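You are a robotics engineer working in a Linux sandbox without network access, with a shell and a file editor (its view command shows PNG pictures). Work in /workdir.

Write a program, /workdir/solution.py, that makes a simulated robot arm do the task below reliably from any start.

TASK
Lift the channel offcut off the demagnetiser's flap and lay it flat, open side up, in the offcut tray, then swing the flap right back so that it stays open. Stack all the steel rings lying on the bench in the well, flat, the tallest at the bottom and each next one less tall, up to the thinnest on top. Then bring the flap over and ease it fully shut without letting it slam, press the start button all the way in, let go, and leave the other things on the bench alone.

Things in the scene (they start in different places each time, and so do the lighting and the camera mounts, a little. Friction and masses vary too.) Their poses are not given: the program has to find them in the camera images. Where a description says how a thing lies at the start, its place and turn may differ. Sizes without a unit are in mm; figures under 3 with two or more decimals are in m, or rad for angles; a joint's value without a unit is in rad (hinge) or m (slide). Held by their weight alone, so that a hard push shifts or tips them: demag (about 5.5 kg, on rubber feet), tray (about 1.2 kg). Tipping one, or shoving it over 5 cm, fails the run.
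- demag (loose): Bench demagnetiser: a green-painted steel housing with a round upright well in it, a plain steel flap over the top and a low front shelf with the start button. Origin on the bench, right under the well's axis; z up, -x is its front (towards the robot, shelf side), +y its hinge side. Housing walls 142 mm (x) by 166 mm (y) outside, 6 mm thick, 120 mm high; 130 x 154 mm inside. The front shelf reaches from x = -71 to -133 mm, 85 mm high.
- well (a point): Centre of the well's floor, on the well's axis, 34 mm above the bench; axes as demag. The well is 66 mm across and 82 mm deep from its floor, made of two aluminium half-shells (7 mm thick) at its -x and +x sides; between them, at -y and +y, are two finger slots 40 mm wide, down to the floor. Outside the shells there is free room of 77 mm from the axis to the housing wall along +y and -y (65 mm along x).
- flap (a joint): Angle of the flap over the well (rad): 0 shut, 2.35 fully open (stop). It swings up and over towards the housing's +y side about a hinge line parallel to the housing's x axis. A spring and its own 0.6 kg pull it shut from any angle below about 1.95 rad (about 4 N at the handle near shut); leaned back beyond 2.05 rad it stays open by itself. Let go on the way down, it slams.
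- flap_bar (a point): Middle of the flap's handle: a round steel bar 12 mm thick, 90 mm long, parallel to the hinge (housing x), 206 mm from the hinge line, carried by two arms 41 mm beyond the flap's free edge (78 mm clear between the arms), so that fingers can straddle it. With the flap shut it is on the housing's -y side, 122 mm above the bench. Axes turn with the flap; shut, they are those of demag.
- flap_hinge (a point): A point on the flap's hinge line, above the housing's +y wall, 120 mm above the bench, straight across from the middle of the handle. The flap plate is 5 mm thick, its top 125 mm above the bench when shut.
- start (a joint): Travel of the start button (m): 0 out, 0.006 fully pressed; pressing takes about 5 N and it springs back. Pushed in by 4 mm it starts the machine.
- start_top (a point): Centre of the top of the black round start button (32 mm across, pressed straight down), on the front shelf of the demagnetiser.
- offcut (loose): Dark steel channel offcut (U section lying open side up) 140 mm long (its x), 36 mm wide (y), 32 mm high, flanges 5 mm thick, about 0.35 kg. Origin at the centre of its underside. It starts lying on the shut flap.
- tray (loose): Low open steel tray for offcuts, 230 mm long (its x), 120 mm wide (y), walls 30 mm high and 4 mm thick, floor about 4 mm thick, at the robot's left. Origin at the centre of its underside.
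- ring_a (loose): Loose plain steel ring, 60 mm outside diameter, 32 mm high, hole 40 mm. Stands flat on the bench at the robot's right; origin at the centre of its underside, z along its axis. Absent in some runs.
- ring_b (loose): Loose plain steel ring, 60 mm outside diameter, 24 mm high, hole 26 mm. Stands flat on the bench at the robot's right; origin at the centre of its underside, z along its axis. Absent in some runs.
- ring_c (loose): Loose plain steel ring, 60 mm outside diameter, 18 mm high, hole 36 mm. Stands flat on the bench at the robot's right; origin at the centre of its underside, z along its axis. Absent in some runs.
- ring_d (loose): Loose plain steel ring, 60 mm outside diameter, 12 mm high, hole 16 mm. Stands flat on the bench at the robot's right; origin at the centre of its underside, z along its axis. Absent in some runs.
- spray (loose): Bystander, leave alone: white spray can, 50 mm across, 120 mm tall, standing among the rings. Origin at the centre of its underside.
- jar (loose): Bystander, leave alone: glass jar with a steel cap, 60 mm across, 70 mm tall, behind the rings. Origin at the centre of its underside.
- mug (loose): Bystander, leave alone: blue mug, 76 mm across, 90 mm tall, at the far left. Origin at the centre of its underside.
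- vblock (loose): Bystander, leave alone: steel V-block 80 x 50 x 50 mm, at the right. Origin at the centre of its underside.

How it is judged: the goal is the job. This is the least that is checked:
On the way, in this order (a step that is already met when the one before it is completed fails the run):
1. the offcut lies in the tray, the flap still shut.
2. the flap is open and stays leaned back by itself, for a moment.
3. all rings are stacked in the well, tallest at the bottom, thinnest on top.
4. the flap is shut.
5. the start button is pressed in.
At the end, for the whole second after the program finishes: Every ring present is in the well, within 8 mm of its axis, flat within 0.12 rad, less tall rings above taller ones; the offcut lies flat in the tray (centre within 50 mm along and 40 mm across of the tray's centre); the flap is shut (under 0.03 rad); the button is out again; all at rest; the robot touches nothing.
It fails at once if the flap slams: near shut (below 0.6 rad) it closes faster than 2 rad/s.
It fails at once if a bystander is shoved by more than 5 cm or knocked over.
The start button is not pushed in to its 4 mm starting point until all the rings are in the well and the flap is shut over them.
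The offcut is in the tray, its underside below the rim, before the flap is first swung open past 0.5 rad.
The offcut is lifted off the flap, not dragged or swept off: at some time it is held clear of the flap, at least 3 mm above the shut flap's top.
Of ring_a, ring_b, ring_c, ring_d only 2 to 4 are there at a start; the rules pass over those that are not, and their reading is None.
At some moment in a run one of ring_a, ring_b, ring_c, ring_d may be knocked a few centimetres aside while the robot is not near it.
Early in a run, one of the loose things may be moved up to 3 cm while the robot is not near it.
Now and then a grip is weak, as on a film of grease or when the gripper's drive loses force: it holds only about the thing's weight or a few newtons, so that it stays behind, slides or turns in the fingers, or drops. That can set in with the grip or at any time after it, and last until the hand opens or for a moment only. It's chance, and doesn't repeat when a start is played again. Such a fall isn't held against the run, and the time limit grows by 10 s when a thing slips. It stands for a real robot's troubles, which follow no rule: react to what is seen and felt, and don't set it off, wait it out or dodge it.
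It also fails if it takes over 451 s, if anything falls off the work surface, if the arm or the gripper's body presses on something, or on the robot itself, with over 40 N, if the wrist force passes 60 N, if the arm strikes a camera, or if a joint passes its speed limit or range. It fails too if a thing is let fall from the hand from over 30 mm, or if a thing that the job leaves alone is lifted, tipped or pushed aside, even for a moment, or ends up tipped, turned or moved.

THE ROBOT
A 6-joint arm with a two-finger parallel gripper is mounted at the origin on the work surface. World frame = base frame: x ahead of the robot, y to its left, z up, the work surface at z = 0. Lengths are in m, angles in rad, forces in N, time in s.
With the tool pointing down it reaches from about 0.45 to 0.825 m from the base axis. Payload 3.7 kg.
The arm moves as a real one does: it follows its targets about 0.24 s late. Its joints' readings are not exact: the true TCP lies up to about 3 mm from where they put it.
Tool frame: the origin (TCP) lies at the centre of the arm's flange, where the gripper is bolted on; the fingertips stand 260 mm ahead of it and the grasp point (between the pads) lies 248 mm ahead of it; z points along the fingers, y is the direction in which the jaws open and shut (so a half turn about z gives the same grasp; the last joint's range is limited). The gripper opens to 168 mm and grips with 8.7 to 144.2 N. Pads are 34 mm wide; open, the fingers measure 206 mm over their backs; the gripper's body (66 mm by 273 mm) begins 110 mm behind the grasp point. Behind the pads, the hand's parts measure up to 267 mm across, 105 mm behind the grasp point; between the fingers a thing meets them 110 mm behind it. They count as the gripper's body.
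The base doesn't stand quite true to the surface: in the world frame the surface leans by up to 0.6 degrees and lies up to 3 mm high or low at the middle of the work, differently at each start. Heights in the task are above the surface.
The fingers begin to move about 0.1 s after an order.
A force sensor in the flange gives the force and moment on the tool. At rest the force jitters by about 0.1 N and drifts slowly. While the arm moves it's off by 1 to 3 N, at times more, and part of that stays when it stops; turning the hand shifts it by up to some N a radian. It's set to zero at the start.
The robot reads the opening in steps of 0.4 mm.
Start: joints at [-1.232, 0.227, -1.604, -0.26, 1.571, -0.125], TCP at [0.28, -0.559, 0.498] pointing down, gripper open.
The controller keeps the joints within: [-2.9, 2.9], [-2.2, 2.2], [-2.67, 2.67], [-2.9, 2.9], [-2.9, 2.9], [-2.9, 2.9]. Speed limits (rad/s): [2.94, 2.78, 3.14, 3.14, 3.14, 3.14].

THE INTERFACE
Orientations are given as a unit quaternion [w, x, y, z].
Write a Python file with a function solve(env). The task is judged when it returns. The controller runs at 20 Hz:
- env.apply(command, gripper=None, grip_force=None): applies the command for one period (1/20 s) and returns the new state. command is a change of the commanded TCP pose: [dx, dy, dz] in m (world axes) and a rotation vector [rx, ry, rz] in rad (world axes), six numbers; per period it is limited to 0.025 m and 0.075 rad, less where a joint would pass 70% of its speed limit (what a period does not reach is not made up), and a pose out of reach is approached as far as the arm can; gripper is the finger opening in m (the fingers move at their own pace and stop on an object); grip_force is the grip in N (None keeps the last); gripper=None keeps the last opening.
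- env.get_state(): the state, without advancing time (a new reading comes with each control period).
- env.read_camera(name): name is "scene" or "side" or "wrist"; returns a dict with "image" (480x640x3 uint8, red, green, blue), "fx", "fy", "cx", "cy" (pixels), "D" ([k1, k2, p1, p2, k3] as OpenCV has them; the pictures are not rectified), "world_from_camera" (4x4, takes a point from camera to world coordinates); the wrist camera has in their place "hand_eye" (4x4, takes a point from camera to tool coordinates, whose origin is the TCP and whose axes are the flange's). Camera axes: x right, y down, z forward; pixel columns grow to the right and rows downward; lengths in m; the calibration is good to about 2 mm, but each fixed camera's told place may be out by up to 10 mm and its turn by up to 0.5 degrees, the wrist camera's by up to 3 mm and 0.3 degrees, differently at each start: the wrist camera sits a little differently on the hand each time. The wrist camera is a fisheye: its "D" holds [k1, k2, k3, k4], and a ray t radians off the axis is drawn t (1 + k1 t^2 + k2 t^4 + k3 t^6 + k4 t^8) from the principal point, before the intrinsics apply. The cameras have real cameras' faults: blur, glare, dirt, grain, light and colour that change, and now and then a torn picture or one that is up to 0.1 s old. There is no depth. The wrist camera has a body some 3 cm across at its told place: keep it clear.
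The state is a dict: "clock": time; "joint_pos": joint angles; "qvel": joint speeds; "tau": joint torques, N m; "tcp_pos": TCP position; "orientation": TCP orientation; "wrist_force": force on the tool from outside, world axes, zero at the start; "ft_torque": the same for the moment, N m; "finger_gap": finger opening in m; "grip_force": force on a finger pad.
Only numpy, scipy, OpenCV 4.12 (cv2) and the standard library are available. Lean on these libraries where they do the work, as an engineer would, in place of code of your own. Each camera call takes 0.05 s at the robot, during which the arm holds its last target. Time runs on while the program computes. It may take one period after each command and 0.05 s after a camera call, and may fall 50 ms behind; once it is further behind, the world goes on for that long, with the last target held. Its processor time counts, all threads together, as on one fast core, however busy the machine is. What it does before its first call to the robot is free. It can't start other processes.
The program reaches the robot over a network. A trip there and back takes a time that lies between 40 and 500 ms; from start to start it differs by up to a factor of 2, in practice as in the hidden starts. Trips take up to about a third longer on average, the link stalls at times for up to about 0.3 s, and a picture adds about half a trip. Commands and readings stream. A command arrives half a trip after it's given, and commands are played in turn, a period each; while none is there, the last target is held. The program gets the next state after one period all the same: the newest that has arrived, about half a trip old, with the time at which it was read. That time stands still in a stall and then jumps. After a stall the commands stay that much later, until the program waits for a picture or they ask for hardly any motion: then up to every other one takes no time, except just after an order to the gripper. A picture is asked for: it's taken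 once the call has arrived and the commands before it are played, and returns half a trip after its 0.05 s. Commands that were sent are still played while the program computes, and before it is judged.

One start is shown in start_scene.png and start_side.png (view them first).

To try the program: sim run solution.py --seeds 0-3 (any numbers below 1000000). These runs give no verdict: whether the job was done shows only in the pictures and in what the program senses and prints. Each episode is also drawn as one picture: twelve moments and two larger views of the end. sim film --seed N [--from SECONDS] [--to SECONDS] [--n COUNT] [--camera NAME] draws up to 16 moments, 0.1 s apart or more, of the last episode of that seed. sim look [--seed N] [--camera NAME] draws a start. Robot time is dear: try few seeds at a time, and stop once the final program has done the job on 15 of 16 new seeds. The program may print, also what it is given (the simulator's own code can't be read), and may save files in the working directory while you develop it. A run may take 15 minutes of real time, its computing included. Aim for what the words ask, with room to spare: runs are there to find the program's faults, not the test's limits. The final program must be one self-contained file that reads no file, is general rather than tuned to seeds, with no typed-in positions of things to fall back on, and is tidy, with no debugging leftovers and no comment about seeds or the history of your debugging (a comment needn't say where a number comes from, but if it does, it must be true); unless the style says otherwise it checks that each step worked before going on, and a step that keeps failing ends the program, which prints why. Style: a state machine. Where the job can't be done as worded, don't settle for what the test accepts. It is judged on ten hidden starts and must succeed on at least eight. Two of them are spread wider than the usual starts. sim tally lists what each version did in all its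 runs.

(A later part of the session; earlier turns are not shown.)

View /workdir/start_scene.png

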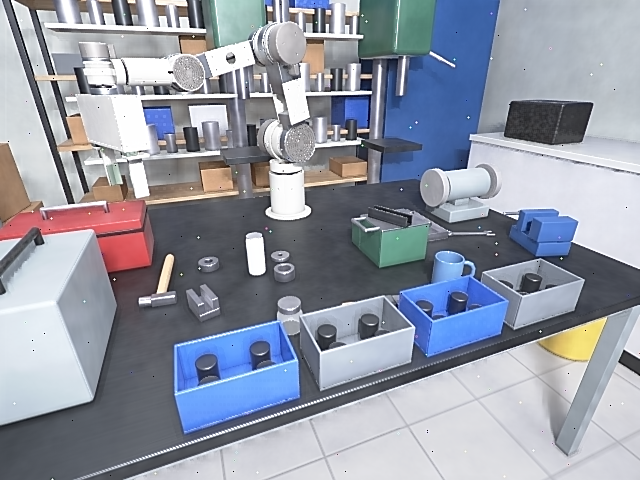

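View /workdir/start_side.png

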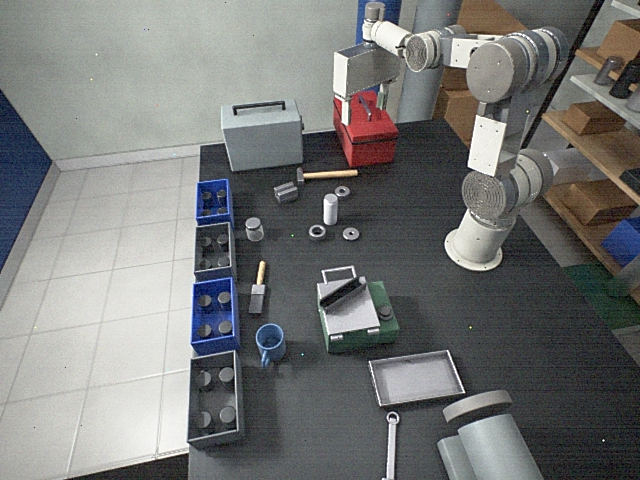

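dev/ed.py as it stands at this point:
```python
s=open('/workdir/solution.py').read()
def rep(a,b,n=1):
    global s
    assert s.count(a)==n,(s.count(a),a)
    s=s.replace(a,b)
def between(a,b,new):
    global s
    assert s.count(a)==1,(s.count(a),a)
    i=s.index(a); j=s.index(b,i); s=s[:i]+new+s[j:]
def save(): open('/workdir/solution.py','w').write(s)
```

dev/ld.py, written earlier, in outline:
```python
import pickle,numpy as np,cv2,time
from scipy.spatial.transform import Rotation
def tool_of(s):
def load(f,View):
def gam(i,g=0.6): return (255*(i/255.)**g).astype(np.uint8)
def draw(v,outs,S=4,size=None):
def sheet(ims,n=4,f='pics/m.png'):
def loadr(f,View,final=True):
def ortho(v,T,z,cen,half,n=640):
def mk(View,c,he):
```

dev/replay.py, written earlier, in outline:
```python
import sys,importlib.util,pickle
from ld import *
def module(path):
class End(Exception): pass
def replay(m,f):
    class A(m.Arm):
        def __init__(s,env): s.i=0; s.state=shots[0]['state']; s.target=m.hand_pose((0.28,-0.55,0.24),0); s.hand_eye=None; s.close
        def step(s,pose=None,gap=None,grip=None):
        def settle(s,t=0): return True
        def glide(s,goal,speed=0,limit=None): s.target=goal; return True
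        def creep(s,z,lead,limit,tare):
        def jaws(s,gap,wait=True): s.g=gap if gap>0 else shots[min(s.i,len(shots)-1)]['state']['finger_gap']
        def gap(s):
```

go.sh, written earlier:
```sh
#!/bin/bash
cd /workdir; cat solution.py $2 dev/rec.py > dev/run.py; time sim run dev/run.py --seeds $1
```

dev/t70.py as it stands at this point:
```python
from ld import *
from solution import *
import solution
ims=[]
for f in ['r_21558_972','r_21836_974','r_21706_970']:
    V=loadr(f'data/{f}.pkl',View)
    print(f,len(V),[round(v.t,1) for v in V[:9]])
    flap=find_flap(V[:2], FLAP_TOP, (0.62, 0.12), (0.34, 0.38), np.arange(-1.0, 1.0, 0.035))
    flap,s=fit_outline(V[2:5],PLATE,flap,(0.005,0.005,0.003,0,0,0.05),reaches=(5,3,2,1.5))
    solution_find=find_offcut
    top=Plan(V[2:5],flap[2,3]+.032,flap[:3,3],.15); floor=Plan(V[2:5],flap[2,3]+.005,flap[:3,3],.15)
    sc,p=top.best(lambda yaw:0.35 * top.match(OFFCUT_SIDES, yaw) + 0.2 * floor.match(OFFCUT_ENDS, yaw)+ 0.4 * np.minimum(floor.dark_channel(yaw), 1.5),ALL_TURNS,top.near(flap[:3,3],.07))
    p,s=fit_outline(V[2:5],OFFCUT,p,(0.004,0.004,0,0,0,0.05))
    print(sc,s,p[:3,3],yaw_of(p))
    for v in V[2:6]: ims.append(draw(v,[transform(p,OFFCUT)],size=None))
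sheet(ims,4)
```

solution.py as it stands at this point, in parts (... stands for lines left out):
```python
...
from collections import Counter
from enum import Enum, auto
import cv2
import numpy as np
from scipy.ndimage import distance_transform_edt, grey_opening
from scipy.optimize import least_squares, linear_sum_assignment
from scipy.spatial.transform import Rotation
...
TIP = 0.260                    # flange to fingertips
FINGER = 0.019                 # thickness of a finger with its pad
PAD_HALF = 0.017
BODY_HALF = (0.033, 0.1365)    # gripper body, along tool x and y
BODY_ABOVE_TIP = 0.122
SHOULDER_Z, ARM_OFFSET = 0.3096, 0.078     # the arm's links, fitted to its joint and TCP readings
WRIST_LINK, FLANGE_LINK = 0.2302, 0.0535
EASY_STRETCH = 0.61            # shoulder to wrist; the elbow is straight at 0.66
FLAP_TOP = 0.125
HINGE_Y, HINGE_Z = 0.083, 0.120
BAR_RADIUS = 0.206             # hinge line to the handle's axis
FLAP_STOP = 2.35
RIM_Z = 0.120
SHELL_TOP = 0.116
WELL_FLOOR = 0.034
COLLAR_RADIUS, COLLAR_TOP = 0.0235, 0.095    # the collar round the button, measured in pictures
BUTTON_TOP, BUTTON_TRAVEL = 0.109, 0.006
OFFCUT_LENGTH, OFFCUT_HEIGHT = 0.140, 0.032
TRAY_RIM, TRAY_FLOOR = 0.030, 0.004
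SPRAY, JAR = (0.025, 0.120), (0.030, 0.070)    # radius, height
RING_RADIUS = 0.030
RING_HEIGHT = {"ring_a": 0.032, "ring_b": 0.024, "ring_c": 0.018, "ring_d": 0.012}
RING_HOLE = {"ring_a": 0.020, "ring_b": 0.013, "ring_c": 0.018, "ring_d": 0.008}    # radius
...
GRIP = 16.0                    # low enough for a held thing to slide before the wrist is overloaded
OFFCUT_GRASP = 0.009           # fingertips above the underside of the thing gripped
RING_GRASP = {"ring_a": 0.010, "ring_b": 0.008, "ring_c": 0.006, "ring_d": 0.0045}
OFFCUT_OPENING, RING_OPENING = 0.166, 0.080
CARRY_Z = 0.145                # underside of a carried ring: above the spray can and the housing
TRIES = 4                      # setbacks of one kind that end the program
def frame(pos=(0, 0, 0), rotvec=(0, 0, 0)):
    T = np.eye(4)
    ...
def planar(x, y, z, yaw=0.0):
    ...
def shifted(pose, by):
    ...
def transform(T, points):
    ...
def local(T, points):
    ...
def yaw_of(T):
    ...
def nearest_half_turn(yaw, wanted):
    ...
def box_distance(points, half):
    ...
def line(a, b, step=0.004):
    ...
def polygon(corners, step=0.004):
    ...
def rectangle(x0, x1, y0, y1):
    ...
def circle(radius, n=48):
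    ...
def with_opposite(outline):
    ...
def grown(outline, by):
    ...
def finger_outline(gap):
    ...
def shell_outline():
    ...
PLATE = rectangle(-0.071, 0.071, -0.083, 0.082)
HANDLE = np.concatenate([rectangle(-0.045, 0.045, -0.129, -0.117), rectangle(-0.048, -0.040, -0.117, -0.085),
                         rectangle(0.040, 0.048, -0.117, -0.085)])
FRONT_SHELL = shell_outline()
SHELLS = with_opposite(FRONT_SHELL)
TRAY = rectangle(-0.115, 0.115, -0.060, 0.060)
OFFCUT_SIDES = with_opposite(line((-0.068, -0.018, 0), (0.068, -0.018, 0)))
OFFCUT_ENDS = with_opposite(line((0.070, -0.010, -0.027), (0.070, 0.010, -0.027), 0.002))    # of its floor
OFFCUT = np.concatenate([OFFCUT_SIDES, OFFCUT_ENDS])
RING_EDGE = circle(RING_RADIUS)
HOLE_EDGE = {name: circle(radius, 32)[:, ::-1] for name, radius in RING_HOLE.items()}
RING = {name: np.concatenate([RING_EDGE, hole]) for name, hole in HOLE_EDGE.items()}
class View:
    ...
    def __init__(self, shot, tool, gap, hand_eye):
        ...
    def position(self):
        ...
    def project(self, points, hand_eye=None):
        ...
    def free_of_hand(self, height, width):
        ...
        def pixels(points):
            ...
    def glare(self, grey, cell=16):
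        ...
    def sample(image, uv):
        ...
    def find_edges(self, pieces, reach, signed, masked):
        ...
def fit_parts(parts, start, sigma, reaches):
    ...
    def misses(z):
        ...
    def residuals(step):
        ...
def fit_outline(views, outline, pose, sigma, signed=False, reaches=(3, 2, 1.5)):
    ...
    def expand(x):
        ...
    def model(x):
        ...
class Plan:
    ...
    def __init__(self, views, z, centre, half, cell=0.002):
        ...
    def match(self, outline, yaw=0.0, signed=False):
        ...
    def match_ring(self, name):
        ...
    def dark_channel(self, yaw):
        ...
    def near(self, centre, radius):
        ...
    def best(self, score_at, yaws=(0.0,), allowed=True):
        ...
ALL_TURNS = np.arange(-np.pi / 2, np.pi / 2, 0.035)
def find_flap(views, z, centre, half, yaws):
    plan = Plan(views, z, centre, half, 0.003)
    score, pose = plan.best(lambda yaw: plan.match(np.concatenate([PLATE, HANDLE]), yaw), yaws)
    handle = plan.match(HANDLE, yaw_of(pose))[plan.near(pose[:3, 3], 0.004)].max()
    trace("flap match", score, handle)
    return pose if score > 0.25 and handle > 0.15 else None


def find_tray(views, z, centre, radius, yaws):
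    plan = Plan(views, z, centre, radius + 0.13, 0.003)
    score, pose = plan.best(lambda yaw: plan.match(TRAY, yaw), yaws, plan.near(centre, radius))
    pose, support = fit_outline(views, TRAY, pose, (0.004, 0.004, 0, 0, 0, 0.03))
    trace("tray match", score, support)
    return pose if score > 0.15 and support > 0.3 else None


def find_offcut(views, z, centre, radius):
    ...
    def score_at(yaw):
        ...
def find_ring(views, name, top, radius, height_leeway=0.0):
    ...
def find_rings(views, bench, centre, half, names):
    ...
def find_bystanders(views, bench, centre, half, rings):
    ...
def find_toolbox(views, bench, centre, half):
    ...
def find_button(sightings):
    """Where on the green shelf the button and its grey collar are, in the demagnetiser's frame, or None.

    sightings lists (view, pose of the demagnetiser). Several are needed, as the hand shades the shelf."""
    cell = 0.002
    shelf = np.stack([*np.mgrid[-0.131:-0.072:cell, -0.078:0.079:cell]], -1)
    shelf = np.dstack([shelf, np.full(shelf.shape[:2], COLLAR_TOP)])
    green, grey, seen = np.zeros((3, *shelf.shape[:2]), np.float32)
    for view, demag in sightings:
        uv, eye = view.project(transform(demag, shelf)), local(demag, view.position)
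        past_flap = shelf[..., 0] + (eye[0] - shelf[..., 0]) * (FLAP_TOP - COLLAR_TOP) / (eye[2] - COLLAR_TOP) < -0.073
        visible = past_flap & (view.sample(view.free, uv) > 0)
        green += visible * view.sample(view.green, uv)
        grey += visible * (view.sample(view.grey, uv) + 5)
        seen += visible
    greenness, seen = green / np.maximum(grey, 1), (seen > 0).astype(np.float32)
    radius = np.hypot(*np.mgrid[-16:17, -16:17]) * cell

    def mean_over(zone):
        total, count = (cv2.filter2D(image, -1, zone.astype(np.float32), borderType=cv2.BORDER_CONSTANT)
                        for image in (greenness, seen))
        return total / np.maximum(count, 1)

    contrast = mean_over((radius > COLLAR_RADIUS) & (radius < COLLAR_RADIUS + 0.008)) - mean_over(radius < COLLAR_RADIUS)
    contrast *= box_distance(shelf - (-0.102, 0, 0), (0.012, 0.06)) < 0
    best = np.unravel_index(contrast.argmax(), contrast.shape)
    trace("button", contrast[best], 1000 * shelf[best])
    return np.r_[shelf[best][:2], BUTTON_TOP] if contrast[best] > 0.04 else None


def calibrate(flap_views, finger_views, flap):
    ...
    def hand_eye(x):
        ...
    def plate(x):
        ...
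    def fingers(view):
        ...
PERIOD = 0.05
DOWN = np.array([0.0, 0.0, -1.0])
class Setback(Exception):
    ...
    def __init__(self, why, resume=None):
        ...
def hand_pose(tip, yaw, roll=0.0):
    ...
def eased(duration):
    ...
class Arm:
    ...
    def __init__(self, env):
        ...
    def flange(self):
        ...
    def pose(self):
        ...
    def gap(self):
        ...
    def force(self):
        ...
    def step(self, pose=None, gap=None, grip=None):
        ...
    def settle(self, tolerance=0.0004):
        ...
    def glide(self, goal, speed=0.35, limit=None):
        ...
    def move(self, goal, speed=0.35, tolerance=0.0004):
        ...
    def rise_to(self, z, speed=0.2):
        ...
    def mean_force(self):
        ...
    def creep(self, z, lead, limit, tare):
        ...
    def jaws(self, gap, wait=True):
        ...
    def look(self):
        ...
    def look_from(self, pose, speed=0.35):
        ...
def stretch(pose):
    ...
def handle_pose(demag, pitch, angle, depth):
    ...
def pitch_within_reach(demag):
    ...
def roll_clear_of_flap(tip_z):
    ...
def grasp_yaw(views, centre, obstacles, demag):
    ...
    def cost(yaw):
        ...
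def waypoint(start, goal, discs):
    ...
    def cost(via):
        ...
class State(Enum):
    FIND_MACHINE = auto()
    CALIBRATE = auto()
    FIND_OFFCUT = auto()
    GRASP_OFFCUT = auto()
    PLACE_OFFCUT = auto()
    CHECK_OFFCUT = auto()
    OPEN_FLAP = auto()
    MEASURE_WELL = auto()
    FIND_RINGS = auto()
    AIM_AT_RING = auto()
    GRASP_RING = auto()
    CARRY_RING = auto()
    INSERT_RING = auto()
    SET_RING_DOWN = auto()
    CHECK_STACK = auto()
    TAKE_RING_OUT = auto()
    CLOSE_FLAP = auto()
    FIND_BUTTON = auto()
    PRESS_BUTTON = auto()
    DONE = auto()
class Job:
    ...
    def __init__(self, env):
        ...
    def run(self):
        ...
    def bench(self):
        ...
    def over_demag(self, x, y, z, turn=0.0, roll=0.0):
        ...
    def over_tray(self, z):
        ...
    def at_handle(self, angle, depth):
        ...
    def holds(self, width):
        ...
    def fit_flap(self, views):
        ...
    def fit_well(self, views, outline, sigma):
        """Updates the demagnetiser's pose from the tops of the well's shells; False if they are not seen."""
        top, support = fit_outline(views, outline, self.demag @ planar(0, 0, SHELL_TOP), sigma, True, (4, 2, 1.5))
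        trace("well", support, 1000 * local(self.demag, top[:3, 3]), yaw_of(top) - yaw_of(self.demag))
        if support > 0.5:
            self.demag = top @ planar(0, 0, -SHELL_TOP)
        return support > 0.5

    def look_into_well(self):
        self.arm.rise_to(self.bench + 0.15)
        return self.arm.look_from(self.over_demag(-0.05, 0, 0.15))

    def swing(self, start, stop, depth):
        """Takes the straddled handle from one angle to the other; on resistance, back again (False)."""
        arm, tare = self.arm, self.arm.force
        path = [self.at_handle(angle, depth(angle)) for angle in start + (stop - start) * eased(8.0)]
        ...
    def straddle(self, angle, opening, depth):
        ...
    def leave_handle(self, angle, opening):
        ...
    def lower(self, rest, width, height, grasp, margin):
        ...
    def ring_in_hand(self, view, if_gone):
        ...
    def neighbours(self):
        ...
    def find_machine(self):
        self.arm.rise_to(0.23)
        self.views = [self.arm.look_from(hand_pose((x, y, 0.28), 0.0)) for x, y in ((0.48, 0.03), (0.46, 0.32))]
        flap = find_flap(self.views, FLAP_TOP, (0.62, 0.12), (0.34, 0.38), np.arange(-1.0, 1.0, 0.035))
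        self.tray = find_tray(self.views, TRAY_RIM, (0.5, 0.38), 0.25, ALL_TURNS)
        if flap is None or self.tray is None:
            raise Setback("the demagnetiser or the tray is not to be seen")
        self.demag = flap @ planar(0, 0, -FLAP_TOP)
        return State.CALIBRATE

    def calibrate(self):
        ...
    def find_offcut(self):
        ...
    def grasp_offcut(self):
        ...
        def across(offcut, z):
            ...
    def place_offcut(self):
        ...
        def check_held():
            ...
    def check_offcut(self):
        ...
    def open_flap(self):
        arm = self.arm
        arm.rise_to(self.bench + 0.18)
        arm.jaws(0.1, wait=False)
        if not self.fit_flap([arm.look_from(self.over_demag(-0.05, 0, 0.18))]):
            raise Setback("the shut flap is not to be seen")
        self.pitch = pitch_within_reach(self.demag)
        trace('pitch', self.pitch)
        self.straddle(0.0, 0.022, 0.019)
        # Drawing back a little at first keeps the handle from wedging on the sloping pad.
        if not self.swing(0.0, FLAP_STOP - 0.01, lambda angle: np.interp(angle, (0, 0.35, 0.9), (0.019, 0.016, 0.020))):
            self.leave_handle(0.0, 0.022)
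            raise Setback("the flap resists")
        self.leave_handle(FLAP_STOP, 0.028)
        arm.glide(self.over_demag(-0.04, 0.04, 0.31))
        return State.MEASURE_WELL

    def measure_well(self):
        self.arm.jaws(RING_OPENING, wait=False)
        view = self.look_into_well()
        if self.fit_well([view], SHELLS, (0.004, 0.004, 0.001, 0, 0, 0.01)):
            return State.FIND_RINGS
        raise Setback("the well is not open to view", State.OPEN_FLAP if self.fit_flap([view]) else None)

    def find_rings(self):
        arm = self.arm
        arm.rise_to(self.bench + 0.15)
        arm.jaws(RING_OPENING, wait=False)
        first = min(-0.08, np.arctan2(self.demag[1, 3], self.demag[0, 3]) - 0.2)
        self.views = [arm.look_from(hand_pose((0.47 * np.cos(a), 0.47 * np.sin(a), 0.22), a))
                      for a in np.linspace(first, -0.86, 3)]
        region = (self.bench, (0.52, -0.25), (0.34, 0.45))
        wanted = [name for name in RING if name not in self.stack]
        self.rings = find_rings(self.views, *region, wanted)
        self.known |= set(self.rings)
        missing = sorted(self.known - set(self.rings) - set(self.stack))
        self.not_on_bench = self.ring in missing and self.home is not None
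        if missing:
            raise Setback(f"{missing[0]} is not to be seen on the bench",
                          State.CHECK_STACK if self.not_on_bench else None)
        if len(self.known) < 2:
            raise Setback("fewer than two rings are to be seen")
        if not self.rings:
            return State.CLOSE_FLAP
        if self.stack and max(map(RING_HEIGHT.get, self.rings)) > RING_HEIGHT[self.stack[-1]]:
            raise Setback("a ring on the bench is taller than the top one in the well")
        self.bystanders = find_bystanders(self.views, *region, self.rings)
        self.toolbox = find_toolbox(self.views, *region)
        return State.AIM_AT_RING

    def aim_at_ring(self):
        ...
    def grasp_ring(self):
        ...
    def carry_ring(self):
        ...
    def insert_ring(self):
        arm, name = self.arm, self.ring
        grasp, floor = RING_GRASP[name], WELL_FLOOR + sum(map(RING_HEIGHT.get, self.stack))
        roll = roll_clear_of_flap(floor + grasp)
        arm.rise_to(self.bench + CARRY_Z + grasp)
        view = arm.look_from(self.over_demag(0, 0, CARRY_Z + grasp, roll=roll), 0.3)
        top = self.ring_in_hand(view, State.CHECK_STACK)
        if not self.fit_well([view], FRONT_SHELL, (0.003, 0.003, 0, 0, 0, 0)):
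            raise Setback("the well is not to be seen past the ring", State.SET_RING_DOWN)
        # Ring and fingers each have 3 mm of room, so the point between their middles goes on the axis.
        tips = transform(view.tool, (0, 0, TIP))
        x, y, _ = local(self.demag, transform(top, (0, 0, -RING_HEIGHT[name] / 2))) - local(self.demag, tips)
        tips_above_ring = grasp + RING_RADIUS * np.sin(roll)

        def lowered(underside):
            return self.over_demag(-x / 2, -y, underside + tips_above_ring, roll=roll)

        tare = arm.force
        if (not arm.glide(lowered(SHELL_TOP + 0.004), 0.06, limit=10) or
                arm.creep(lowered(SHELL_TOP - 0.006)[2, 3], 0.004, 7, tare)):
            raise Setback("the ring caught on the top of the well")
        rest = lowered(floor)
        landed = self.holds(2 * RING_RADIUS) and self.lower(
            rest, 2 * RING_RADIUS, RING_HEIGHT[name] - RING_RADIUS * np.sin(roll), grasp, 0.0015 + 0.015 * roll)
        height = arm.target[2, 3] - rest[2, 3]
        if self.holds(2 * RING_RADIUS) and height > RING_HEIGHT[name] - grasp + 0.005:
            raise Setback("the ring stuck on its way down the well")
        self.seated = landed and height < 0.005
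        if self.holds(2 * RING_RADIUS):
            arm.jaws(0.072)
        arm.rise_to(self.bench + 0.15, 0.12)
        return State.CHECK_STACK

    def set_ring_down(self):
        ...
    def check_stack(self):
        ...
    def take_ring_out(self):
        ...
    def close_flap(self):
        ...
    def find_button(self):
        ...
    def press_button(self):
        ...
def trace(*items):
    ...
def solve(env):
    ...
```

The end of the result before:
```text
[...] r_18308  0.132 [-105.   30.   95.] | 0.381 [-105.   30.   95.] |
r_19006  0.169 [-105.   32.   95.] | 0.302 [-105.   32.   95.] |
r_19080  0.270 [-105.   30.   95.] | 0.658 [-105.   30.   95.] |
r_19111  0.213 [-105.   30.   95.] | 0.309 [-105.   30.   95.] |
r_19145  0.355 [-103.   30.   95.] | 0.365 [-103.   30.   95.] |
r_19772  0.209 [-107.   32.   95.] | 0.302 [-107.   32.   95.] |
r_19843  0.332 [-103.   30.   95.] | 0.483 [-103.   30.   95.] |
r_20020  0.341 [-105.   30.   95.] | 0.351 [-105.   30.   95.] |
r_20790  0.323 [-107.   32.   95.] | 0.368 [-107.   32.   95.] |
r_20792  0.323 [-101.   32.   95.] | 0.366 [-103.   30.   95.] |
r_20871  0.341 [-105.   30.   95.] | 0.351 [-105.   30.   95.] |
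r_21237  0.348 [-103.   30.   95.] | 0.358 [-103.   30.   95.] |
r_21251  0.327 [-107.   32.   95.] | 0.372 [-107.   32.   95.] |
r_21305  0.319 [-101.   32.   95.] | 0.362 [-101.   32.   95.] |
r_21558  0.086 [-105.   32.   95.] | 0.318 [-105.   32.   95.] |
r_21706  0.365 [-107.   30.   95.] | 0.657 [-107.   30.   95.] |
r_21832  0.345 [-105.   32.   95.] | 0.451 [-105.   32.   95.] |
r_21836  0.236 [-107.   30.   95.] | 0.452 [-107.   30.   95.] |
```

```bash
cd /workdir && cat > dev/e63.py <<'E'
from ed import *
rep('''def find_tray(''','''def find_well(view, top):
    """The tops of the well's shells, up to 5 cm from the pose top."""
    plan = Plan([view], top[2, 3], top[:3, 3], 0.1)
    score, pose = plan.best(lambda yaw: plan.match(SHELLS, yaw, signed=True),
                            yaw_of(top) + np.linspace(-0.35, 0.35, 15), plan.near(top[:3, 3], 0.05))
    trace("well match", score)
    pose, support = fit_outline([view], SHELLS, pose, (0.004, 0.004, 0, 0, 0, 0.05), True)
    return pose if score > 0.4 and support > 0.5 else None


def find_tray(''')
between('    def measure_well(self):','    def find_rings(self):','''    def measure_well(self):
        """Finds the well: first with the hand empty, and again with a ring in it if the well has been moved."""
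        view = self.look_into_well(0.05 if self.ring is None else 0.09)
        shells = (0.004, 0.004, 0.001, 0, 0, 0.01)
        if not self.fit_well([view], SHELLS, shells):
            top = find_well(view, self.demag @ planar(0, 0, SHELL_TOP))
            if top is None:
                shut = self.ring is None and self.fit_flap([view])
                raise Setback("the well is not open to view", State.OPEN_FLAP if shut else None)
            self.demag = top @ planar(0, 0, -SHELL_TOP)
        return State.FIND_RINGS if self.ring is None else State.INSERT_RING

''')
rep('''        shells = (0.004, 0.004, 0.001, 0, 0, 0.01)
        if not self.fit_well([view], SHELLS, shells):''','''        if not self.fit_well([view], SHELLS, (0.004, 0.004, 0.001, 0, 0, 0.01)):''')
rep('''    def look_into_well(self):
        self.arm.rise_to(self.bench + 0.15)
        return self.arm.look_from(self.over_demag(-0.05, 0, 0.15))''','''    def look_into_well(self, back=0.05):
        self.arm.rise_to(self.bench + 0.15)
        return self.arm.look_from(self.over_demag(-back, 0, 0.15))''')
rep('''        arm.glide(self.over_demag(-0.04, 0.04, 0.31))
''','''        arm.glide(self.over_demag(-0.04, 0.04, 0.31))
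        arm.jaws(RING_OPENING, wait=False)
''')
rep('"the well is not to be seen past the ring", State.SET_RING_DOWN','"the well is not to be seen past the ring", State.MEASURE_WELL')
save()
E
python3 dev/e63.py
cat > dev/t76.py <<'E'
from ld import *
import replay
m=replay.module('solution.py'); out=[]; m.trace=lambda *a: out.append(a)
rng=np.random.default_rng(0)
for f,idx in [('r_21836_974',(10,11,17,18)),('r_21706_970',(8,9,15,16)),('r_21305_725',(8,9,15,16)),('r_21832_973',(8,9))]:
    V=loadr(f'data/{f}.pkl',m.View)
    flap=m.find_flap(V[:2], m.FLAP_TOP, (0.62, 0.12), (0.34, 0.38), np.arange(-1.0, 1.0, 0.035))
    flap=m.find_flap(V[2:5], m.FLAP_TOP, flap[:3,3], 0.2, m.yaw_of(flap)+np.linspace(-.35,.35,21))
    flap,_=m.fit_outline(V[2:5],m.PLATE,flap,(0.005,0.005,0.003,0,0,0.05),reaches=(5,3,2,1.5))
    top=flap@m.planar(0,0,m.SHELL_TOP-m.FLAP_TOP)
    for i in idx:
        s=''
        for k in range(3):
            a=rng.uniform(0,6.3); r=(0.008,0.015,0.03)[k]; prior=top@m.planar(r*np.cos(a),r*np.sin(a),0,rng.uniform(-.2,.2)*(k==2))
            p=m.find_well(V[i],prior); sc=out[-1][1]
            sup=m.fit_outline([V[i]],m.FRONT_SHELL,prior,(0.003,0.003,0,0,0,0),True,(4,2,1.5))
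            s+=' %.2f %s front %.2f (%.0f)|'%(sc,None if p is None else (1000*np.r_[m.local(top,p[:3,3])[:2],m.yaw_of(p)-m.yaw_of(top)]).round(1),sup[1],1000*np.linalg.norm(sup[0][:3,3]-top[:3,3]))
        print(f,i,round(V[i].gap,3),s)
E
python3 dev/t76.py
```

```text
r_21836_974 10 0.1  0.20 None front 0.00 (8)| 0.21 None front 0.00 (15)| 0.20 None front 0.00 (30)|
r_21836_974 11 0.08  0.94 [-0.4  0.1  1.6] front 0.60 (1)| 0.94 [-0.4  0.1  1.6] front 0.22 (15)| 0.93 [-0.4  0.1  1.8] front 0.03 (29)|
r_21836_974 17 0.061  0.70 [  1.4   1.3 -12.3] front 0.90 (2)| 0.70 [  1.4   1.4 -11.6] front 0.28 (16)| 0.70 [ 1.4  1.4 -7.8] front 0.04 (30)|
r_21836_974 18 0.061  0.43 [-0.3  0.6  7.8] front 0.94 (1)| 0.43 [-0.3  0.6  8.2] front 0.25 (11)| 0.43 [-0.3  0.6 11.1] front 0.19 (29)|
r_21706_970 8 0.1  0.17 None front 0.00 (8)| 0.18 None front 0.00 (15)| 0.18 None front 0.00 (30)|
r_21706_970 9 0.08  0.95 [-0.6  0.1  2.3] front 0.90 (1)| 0.95 [-0.6  0.   2.9] front 0.19 (14)| 0.93 [-0.6  0.  -6.5] front 0.21 (31)|
r_21706_970 15 0.061  0.00 None front 0.94 (3)| 0.00 None front 0.81 (3)| 0.00 None front 0.13 (30)|
r_21706_970 16 0.061  0.40 None front 0.83 (1)| 0.37 None front 0.19 (16)| 0.40 None front 0.08 (31)|
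r_21305_725 8 0.1  0.20 None front 0.00 (8)| 0.20 None front 0.00 (15)| 0.20 None front 0.00 (30)|
r_21305_725 9 0.08  0.94 [-0.6  0.1  5. ] front 0.96 (1)| 0.93 [-0.6  0.1  5.5] front 0.00 (15)| 0.95 [-0.6  0.1  8.5] front 0.04 (30)|
r_21305_725 15 0.06  0.00 None front 0.00 (8)| 0.00 None front 0.00 (15)| 0.00 None front 0.00 (30)|
r_21305_725 16 0.059  0.41 None front 0.96 (1)| 0.36 None front 0.15 (17)| 0.32 None front 0.05 (29)|
r_21832_973 8 0.1  0.19 None front 0.00 (8)| 0.15 None front 0.00 (15)| 0.15 None front 0.00 (30)|
r_21832_973 9 0.08  0.93 [-0.3  0.2  2.3] front 0.15 (8)| 0.94 [-0.3  0.2  2.5] front 0.04 (14)| 0.92 [-0.3  0.2  7. ] front 0.05 (29)|
```

```bash
cd /workdir && cp solution.py dev/sol_traced.py && sed -i "s#/workdir/solution.py#/workdir/dev/sol_traced.py#g" dev/ed.py && sed -i 's#cat solution.py#cat dev/sol_traced.py#' dev/go.sh && cat > dev/strip.py <<'E'
import re
s=open('/workdir/dev/sol_traced.py').read()
s=re.sub(r'def trace\(\*items\):\n.*\n\n\n','',s)
s=re.sub(r'(?m)^ +trace\(.*\n','',s)
assert 'trace' not in s
open('/workdir/solution.py','w').write(s)
E
python3 dev/strip.py; python3 -m pyflakes solution.py 2>&1 | head; awk 'length>120{print FILENAME": "FNR": "length}' solution.py
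python3 - <<'E'
import ast,re
src=open('/workdir/solution.py').read(); t=ast.parse(src)
for fn in ast.walk(t):
    if isinstance(fn,ast.FunctionDef):
        st={n.id for n in ast.walk(fn) if isinstance(n,ast.Name) and isinstance(n.ctx,ast.Store)}|{a.arg for a in fn.args.args}
        ld={n.id for n in ast.walk(fn) if isinstance(n,ast.Name) and isinstance(n.ctx,ast.Load)}
        if st-ld-{'_','self'}: print(fn.name,st-ld)
for name in set(re.findall(r'\b[A-Z][A-Z_]{2,}\b',src))|set(re.findall(r'def (\w+)',src))|set(re.findall(r'self\.(\w+)',src)):
    if len(re.findall(r'\b'+name+r'\b',src))<2: print('once',name)
E
grep -n '#' solution.py | sed -n 1,80p
```

```text
solution.py: 488: 121
once check_offcut
once carry_ring
once close_flap
once measure_well
once grasp_offcut
once press_button
once TCP
once solve
once place_offcut
once set_ring_down
once insert_ring
once open_flap
once find_machine
once aim_at_ring
once MORPH_OPEN
once INTER_LINEAR
once grasp_ring
once check_stack
once take_ring_out
19:# ---------------------------------------------------------------- dimensions
20:TIP = 0.260                    # flange to fingertips
21:FINGER = 0.019                 # thickness of a finger with its pad
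23:BODY_HALF = (0.033, 0.1365)    # gripper body, along tool x and y
26:SHOULDER_Z, ARM_OFFSET = 0.3096, 0.078     # the arm's links, fitted to its joint and TCP readings
28:EASY_STRETCH = 0.61            # shoulder to wrist; the elbow is straight at 0.66
32:BAR_RADIUS = 0.206             # hinge line to the handle's axis
37:COLLAR_RADIUS, COLLAR_TOP = 0.0235, 0.095    # the collar round the button, measured in pictures
42:SPRAY, JAR = (0.025, 0.120), (0.030, 0.070)    # radius, height
45:RING_HOLE = {"ring_a": 0.020, "ring_b": 0.013, "ring_c": 0.018, "ring_d": 0.008}    # radius
47:# ---------------------------------------------------------------- choices
48:GRIP = 16.0                    # low enough for a held thing to slide before the wrist is overloaded
49:OFFCUT_GRASP = 0.009           # fingertips above the underside of the thing gripped
52:CARRY_Z = 0.145                # underside of a carried ring: above the spray can and the housing
53:TRIES = 4                      # setbacks of one kind that end the program
56:# ---------------------------------------------------------------- geometry
95:# An outline is an array (n, 2, 3) of short edge pieces. Seen from above, a
96:# piece has the face it bounds on its left.
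130:    front, back = PAD_HALF + 0.0009, gap / 2 + FINGER    # in the pictures they are a little wider than the pads
144:# Outlines of the things, each in a frame that lies in its top face.
152:OFFCUT_ENDS = with_opposite(line((0.070, -0.010, -0.027), (0.070, 0.010, -0.027), 0.002))    # of its floor
159:# ---------------------------------------------------------------- pictures
361:# ---------------------------------------------------------------- finding the things
362:# Each returns the pose of the thing's top face, or None.
398:    # Its shadow and the flanges' inner edges run beside its sides, so the fit is started from several places.
442:        # It takes two views to tell a top at this height from a ring lower down.
517:# ---------------------------------------------------------------- the arm
587:        if abs(yaw_of(goal) - yaw_of(self.target)) > 3.0:    # the short way round is past the last joint's range
662:# ---------------------------------------------------------------- planning
680:    last_roll = np.interp(pitch, (0.3, 0.65), (-0.25, 0.05))    # standing more upright also saves reach
725:                total += 0.4    # it would hide the ring from the camera
751:# ---------------------------------------------------------------- the job
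780:        self.demag = None         # pose of its origin, on the bench
781:        self.pitch = 0.0          # of the hand at the open flap's handle
782:        self.tray = None          # pose of its rim
783:        self.offcut = None        # pose of its top
784:        self.button = None        # position of its top
785:        self.views = []           # the last survey
786:        self.sightings = []       # views of the demagnetiser, each with its pose then
787:        self.bystanders = []      # (position of the top, radius)
789:        self.rings = {}           # name to pose of the top, for those on the bench
790:        self.known = set()        # rings seen at any time
791:        self.stack = []           # rings in the well, from the bottom
792:        self.ring = None          # the one being handled
793:        self.yaw = 0.0            # turn of the hand when taking it
794:        self.home = None          # where its top was when it was taken
795:        self.seated = False       # it was felt to stand on the stack
796:        self.not_on_bench = False    # it is lost, and the bench has been searched for it
813:    # ---- shared steps
917:    # ---- states
1028:        # Drawing back a little at first keeps the handle from wedging on the sloping pad.
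1107:        if found is not None:    # else it is partly hidden, and the earlier look is the better one
1142:        # Ring and fingers each have 3 mm of room, so the point between their middles goes on the axis.
1187:        # Its rounded edge makes a ring in the dark well look a few mm lower than it is.
1257:        # The button's spring needs 5 N; twice that is its end stop.
```

```bash
cd /workdir && cat > dev/e64.py <<'E'
from ed import *
rep('''TRIES = 4                      # setbacks of one kind that end the program
''','''TRIES = 4                      # setbacks of one kind that end the program

# The parts of the bench that are searched: ahead of the robot, at its left and at its right.
MACHINE_AREA = (0.62, 0.12), (0.34, 0.38)    # centre, half sizes
TRAY_AREA = (0.5, 0.38), 0.25                # centre, radius
RING_AREA = (0.52, -0.25), (0.34, 0.45)      # centre, half sizes
''')
rep('FLAP_TOP, (0.62, 0.12), (0.34, 0.38), np','FLAP_TOP, *MACHINE_AREA, np')
rep('TRAY_RIM, (0.5, 0.38), 0.25, ALL','TRAY_RIM, *TRAY_AREA, ALL')
rep('region = (self.bench, (0.52, -0.25), (0.34, 0.45))','region = (self.bench, *RING_AREA)')
rep("# Each returns the pose of the thing's top face, or None.","# Unless it says otherwise, each returns the pose of the thing's top face, or None.")
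rep('''    contrast = mean_over((radius > COLLAR_RADIUS) & (radius < COLLAR_RADIUS + 0.008)) - mean_over(radius < COLLAR_RADIUS)
''','''    collar = radius < COLLAR_RADIUS
    contrast = mean_over(~collar & (radius < COLLAR_RADIUS + 0.008)) - mean_over(collar)
''')
save()
E
python3 dev/e64.py && python3 dev/strip.py && python3 dev/replay.py solution.py data/r_21305_725.pkl | grep -v view; md5sum solution.py; time sim run solution.py --seeds 200-203
```

```text
===== data/r_21305_725.pkl
PRESS_BUTTON: the button's end stop was not felt
out of pictures
2ef789e904d0e6fd3641cef98f2b927f  solution.py
seed 200: ran (254.37 s, 4.63 s of it while the program computed)
  peaks (forces smoothed over 0.04 s; joint_speed as a share of its limit): {'wrist_N': 14.99, 'joint_speed': 0.44}
  printed:
    GRASP_OFFCUT: the offcut slipped out of the fingers
    Done: ring_a, ring_b, ring_c, ring_d stacked, flap shut, start button pressed
seed 201: ran (272.12 s, 3.72 s of it while the program computed)
  peaks (forces smoothed over 0.04 s; joint_speed as a share of its limit): {'wrist_N': 15.96, 'joint_speed': 0.44}
  printed:
    Done: ring_a, ring_b, ring_c, ring_d stacked, flap shut, start button pressed
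seed 202: ran (244.35 s, 3.62 s of it while the program computed)
  peaks (forces smoothed over 0.04 s; joint_speed as a share of its limit): {'wrist_N': 15.12, 'joint_speed': 0.46}
  printed:
    Done: ring_a, ring_b, ring_c, ring_d stacked, flap shut, start button pressed
seed 203: ran (304.62 s, 3.86 s of it while the program computed)
  peaks (forces smoothed over 0.04 s; joint_speed as a share of its limit): {'wrist_N': 17.62, 'joint_speed': 0.49}
  printed:
    PRESS_BUTTON: the button's end stop was not felt
    PRESS_BUTTON: the button's end stop was not felt
    PRESS_BUTTON: the button's end stop was not felt
    PRESS_BUTTON: the button's end stop was not felt
    Stopped: PRESS_BUTTON keeps failing: the button's end stop was not felt
seed 200 drawn, picture: /workdir/pics/film_28_200.png
seed 201 drawn, picture: /workdir/pics/film_28_201.png
seed 202 drawn, picture: /workdir/pics/film_28_202.png
seed 203 drawn, picture: /workdir/pics/film_28_203.png
4 run

real	6m13.269s
user	0m0.037s
sys	0m0.016s
```

View /workdir/pics/film_28_203.png

```bash
cd /workdir && sim film --seed 203 --from 255 --to 275 --n 12 --camera side; cat dev/lg.py
```

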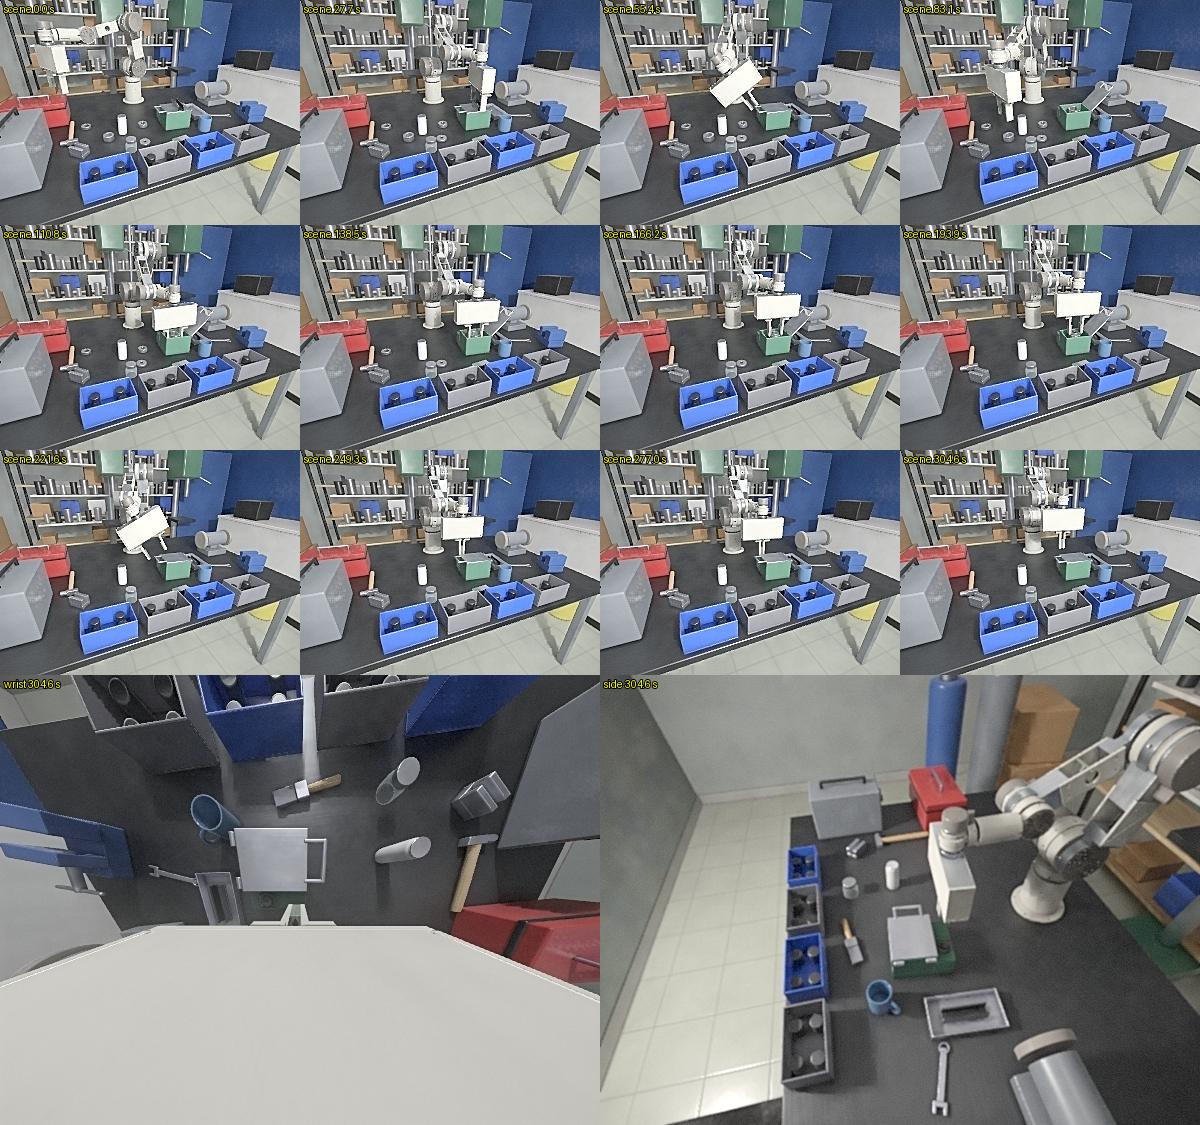

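```text
picture: /workdir/pics/part_1_203.png
from ld import *
sh,log=pickle.load(open(sys.argv[1],'rb'))
for r in sys.argv[2:]:
    a,b,n=r.split(':'); L=[s for s in log if float(a)<=s['clock']<=float(b)]
    for s in L[::int(n)]:
        T=tool_of(s); print('%.2f'%s['clock'],((T[:3,3]+.26*T[:3,2])*1000).round(1),(s['wrist_force']-L[0]['wrist_force']).round(1),(s['ft_torque']-L[0]['ft_torque']).round(2),'%.1f %.1f'%(s['finger_gap']*1000,s['grip_force']))
    print()
```

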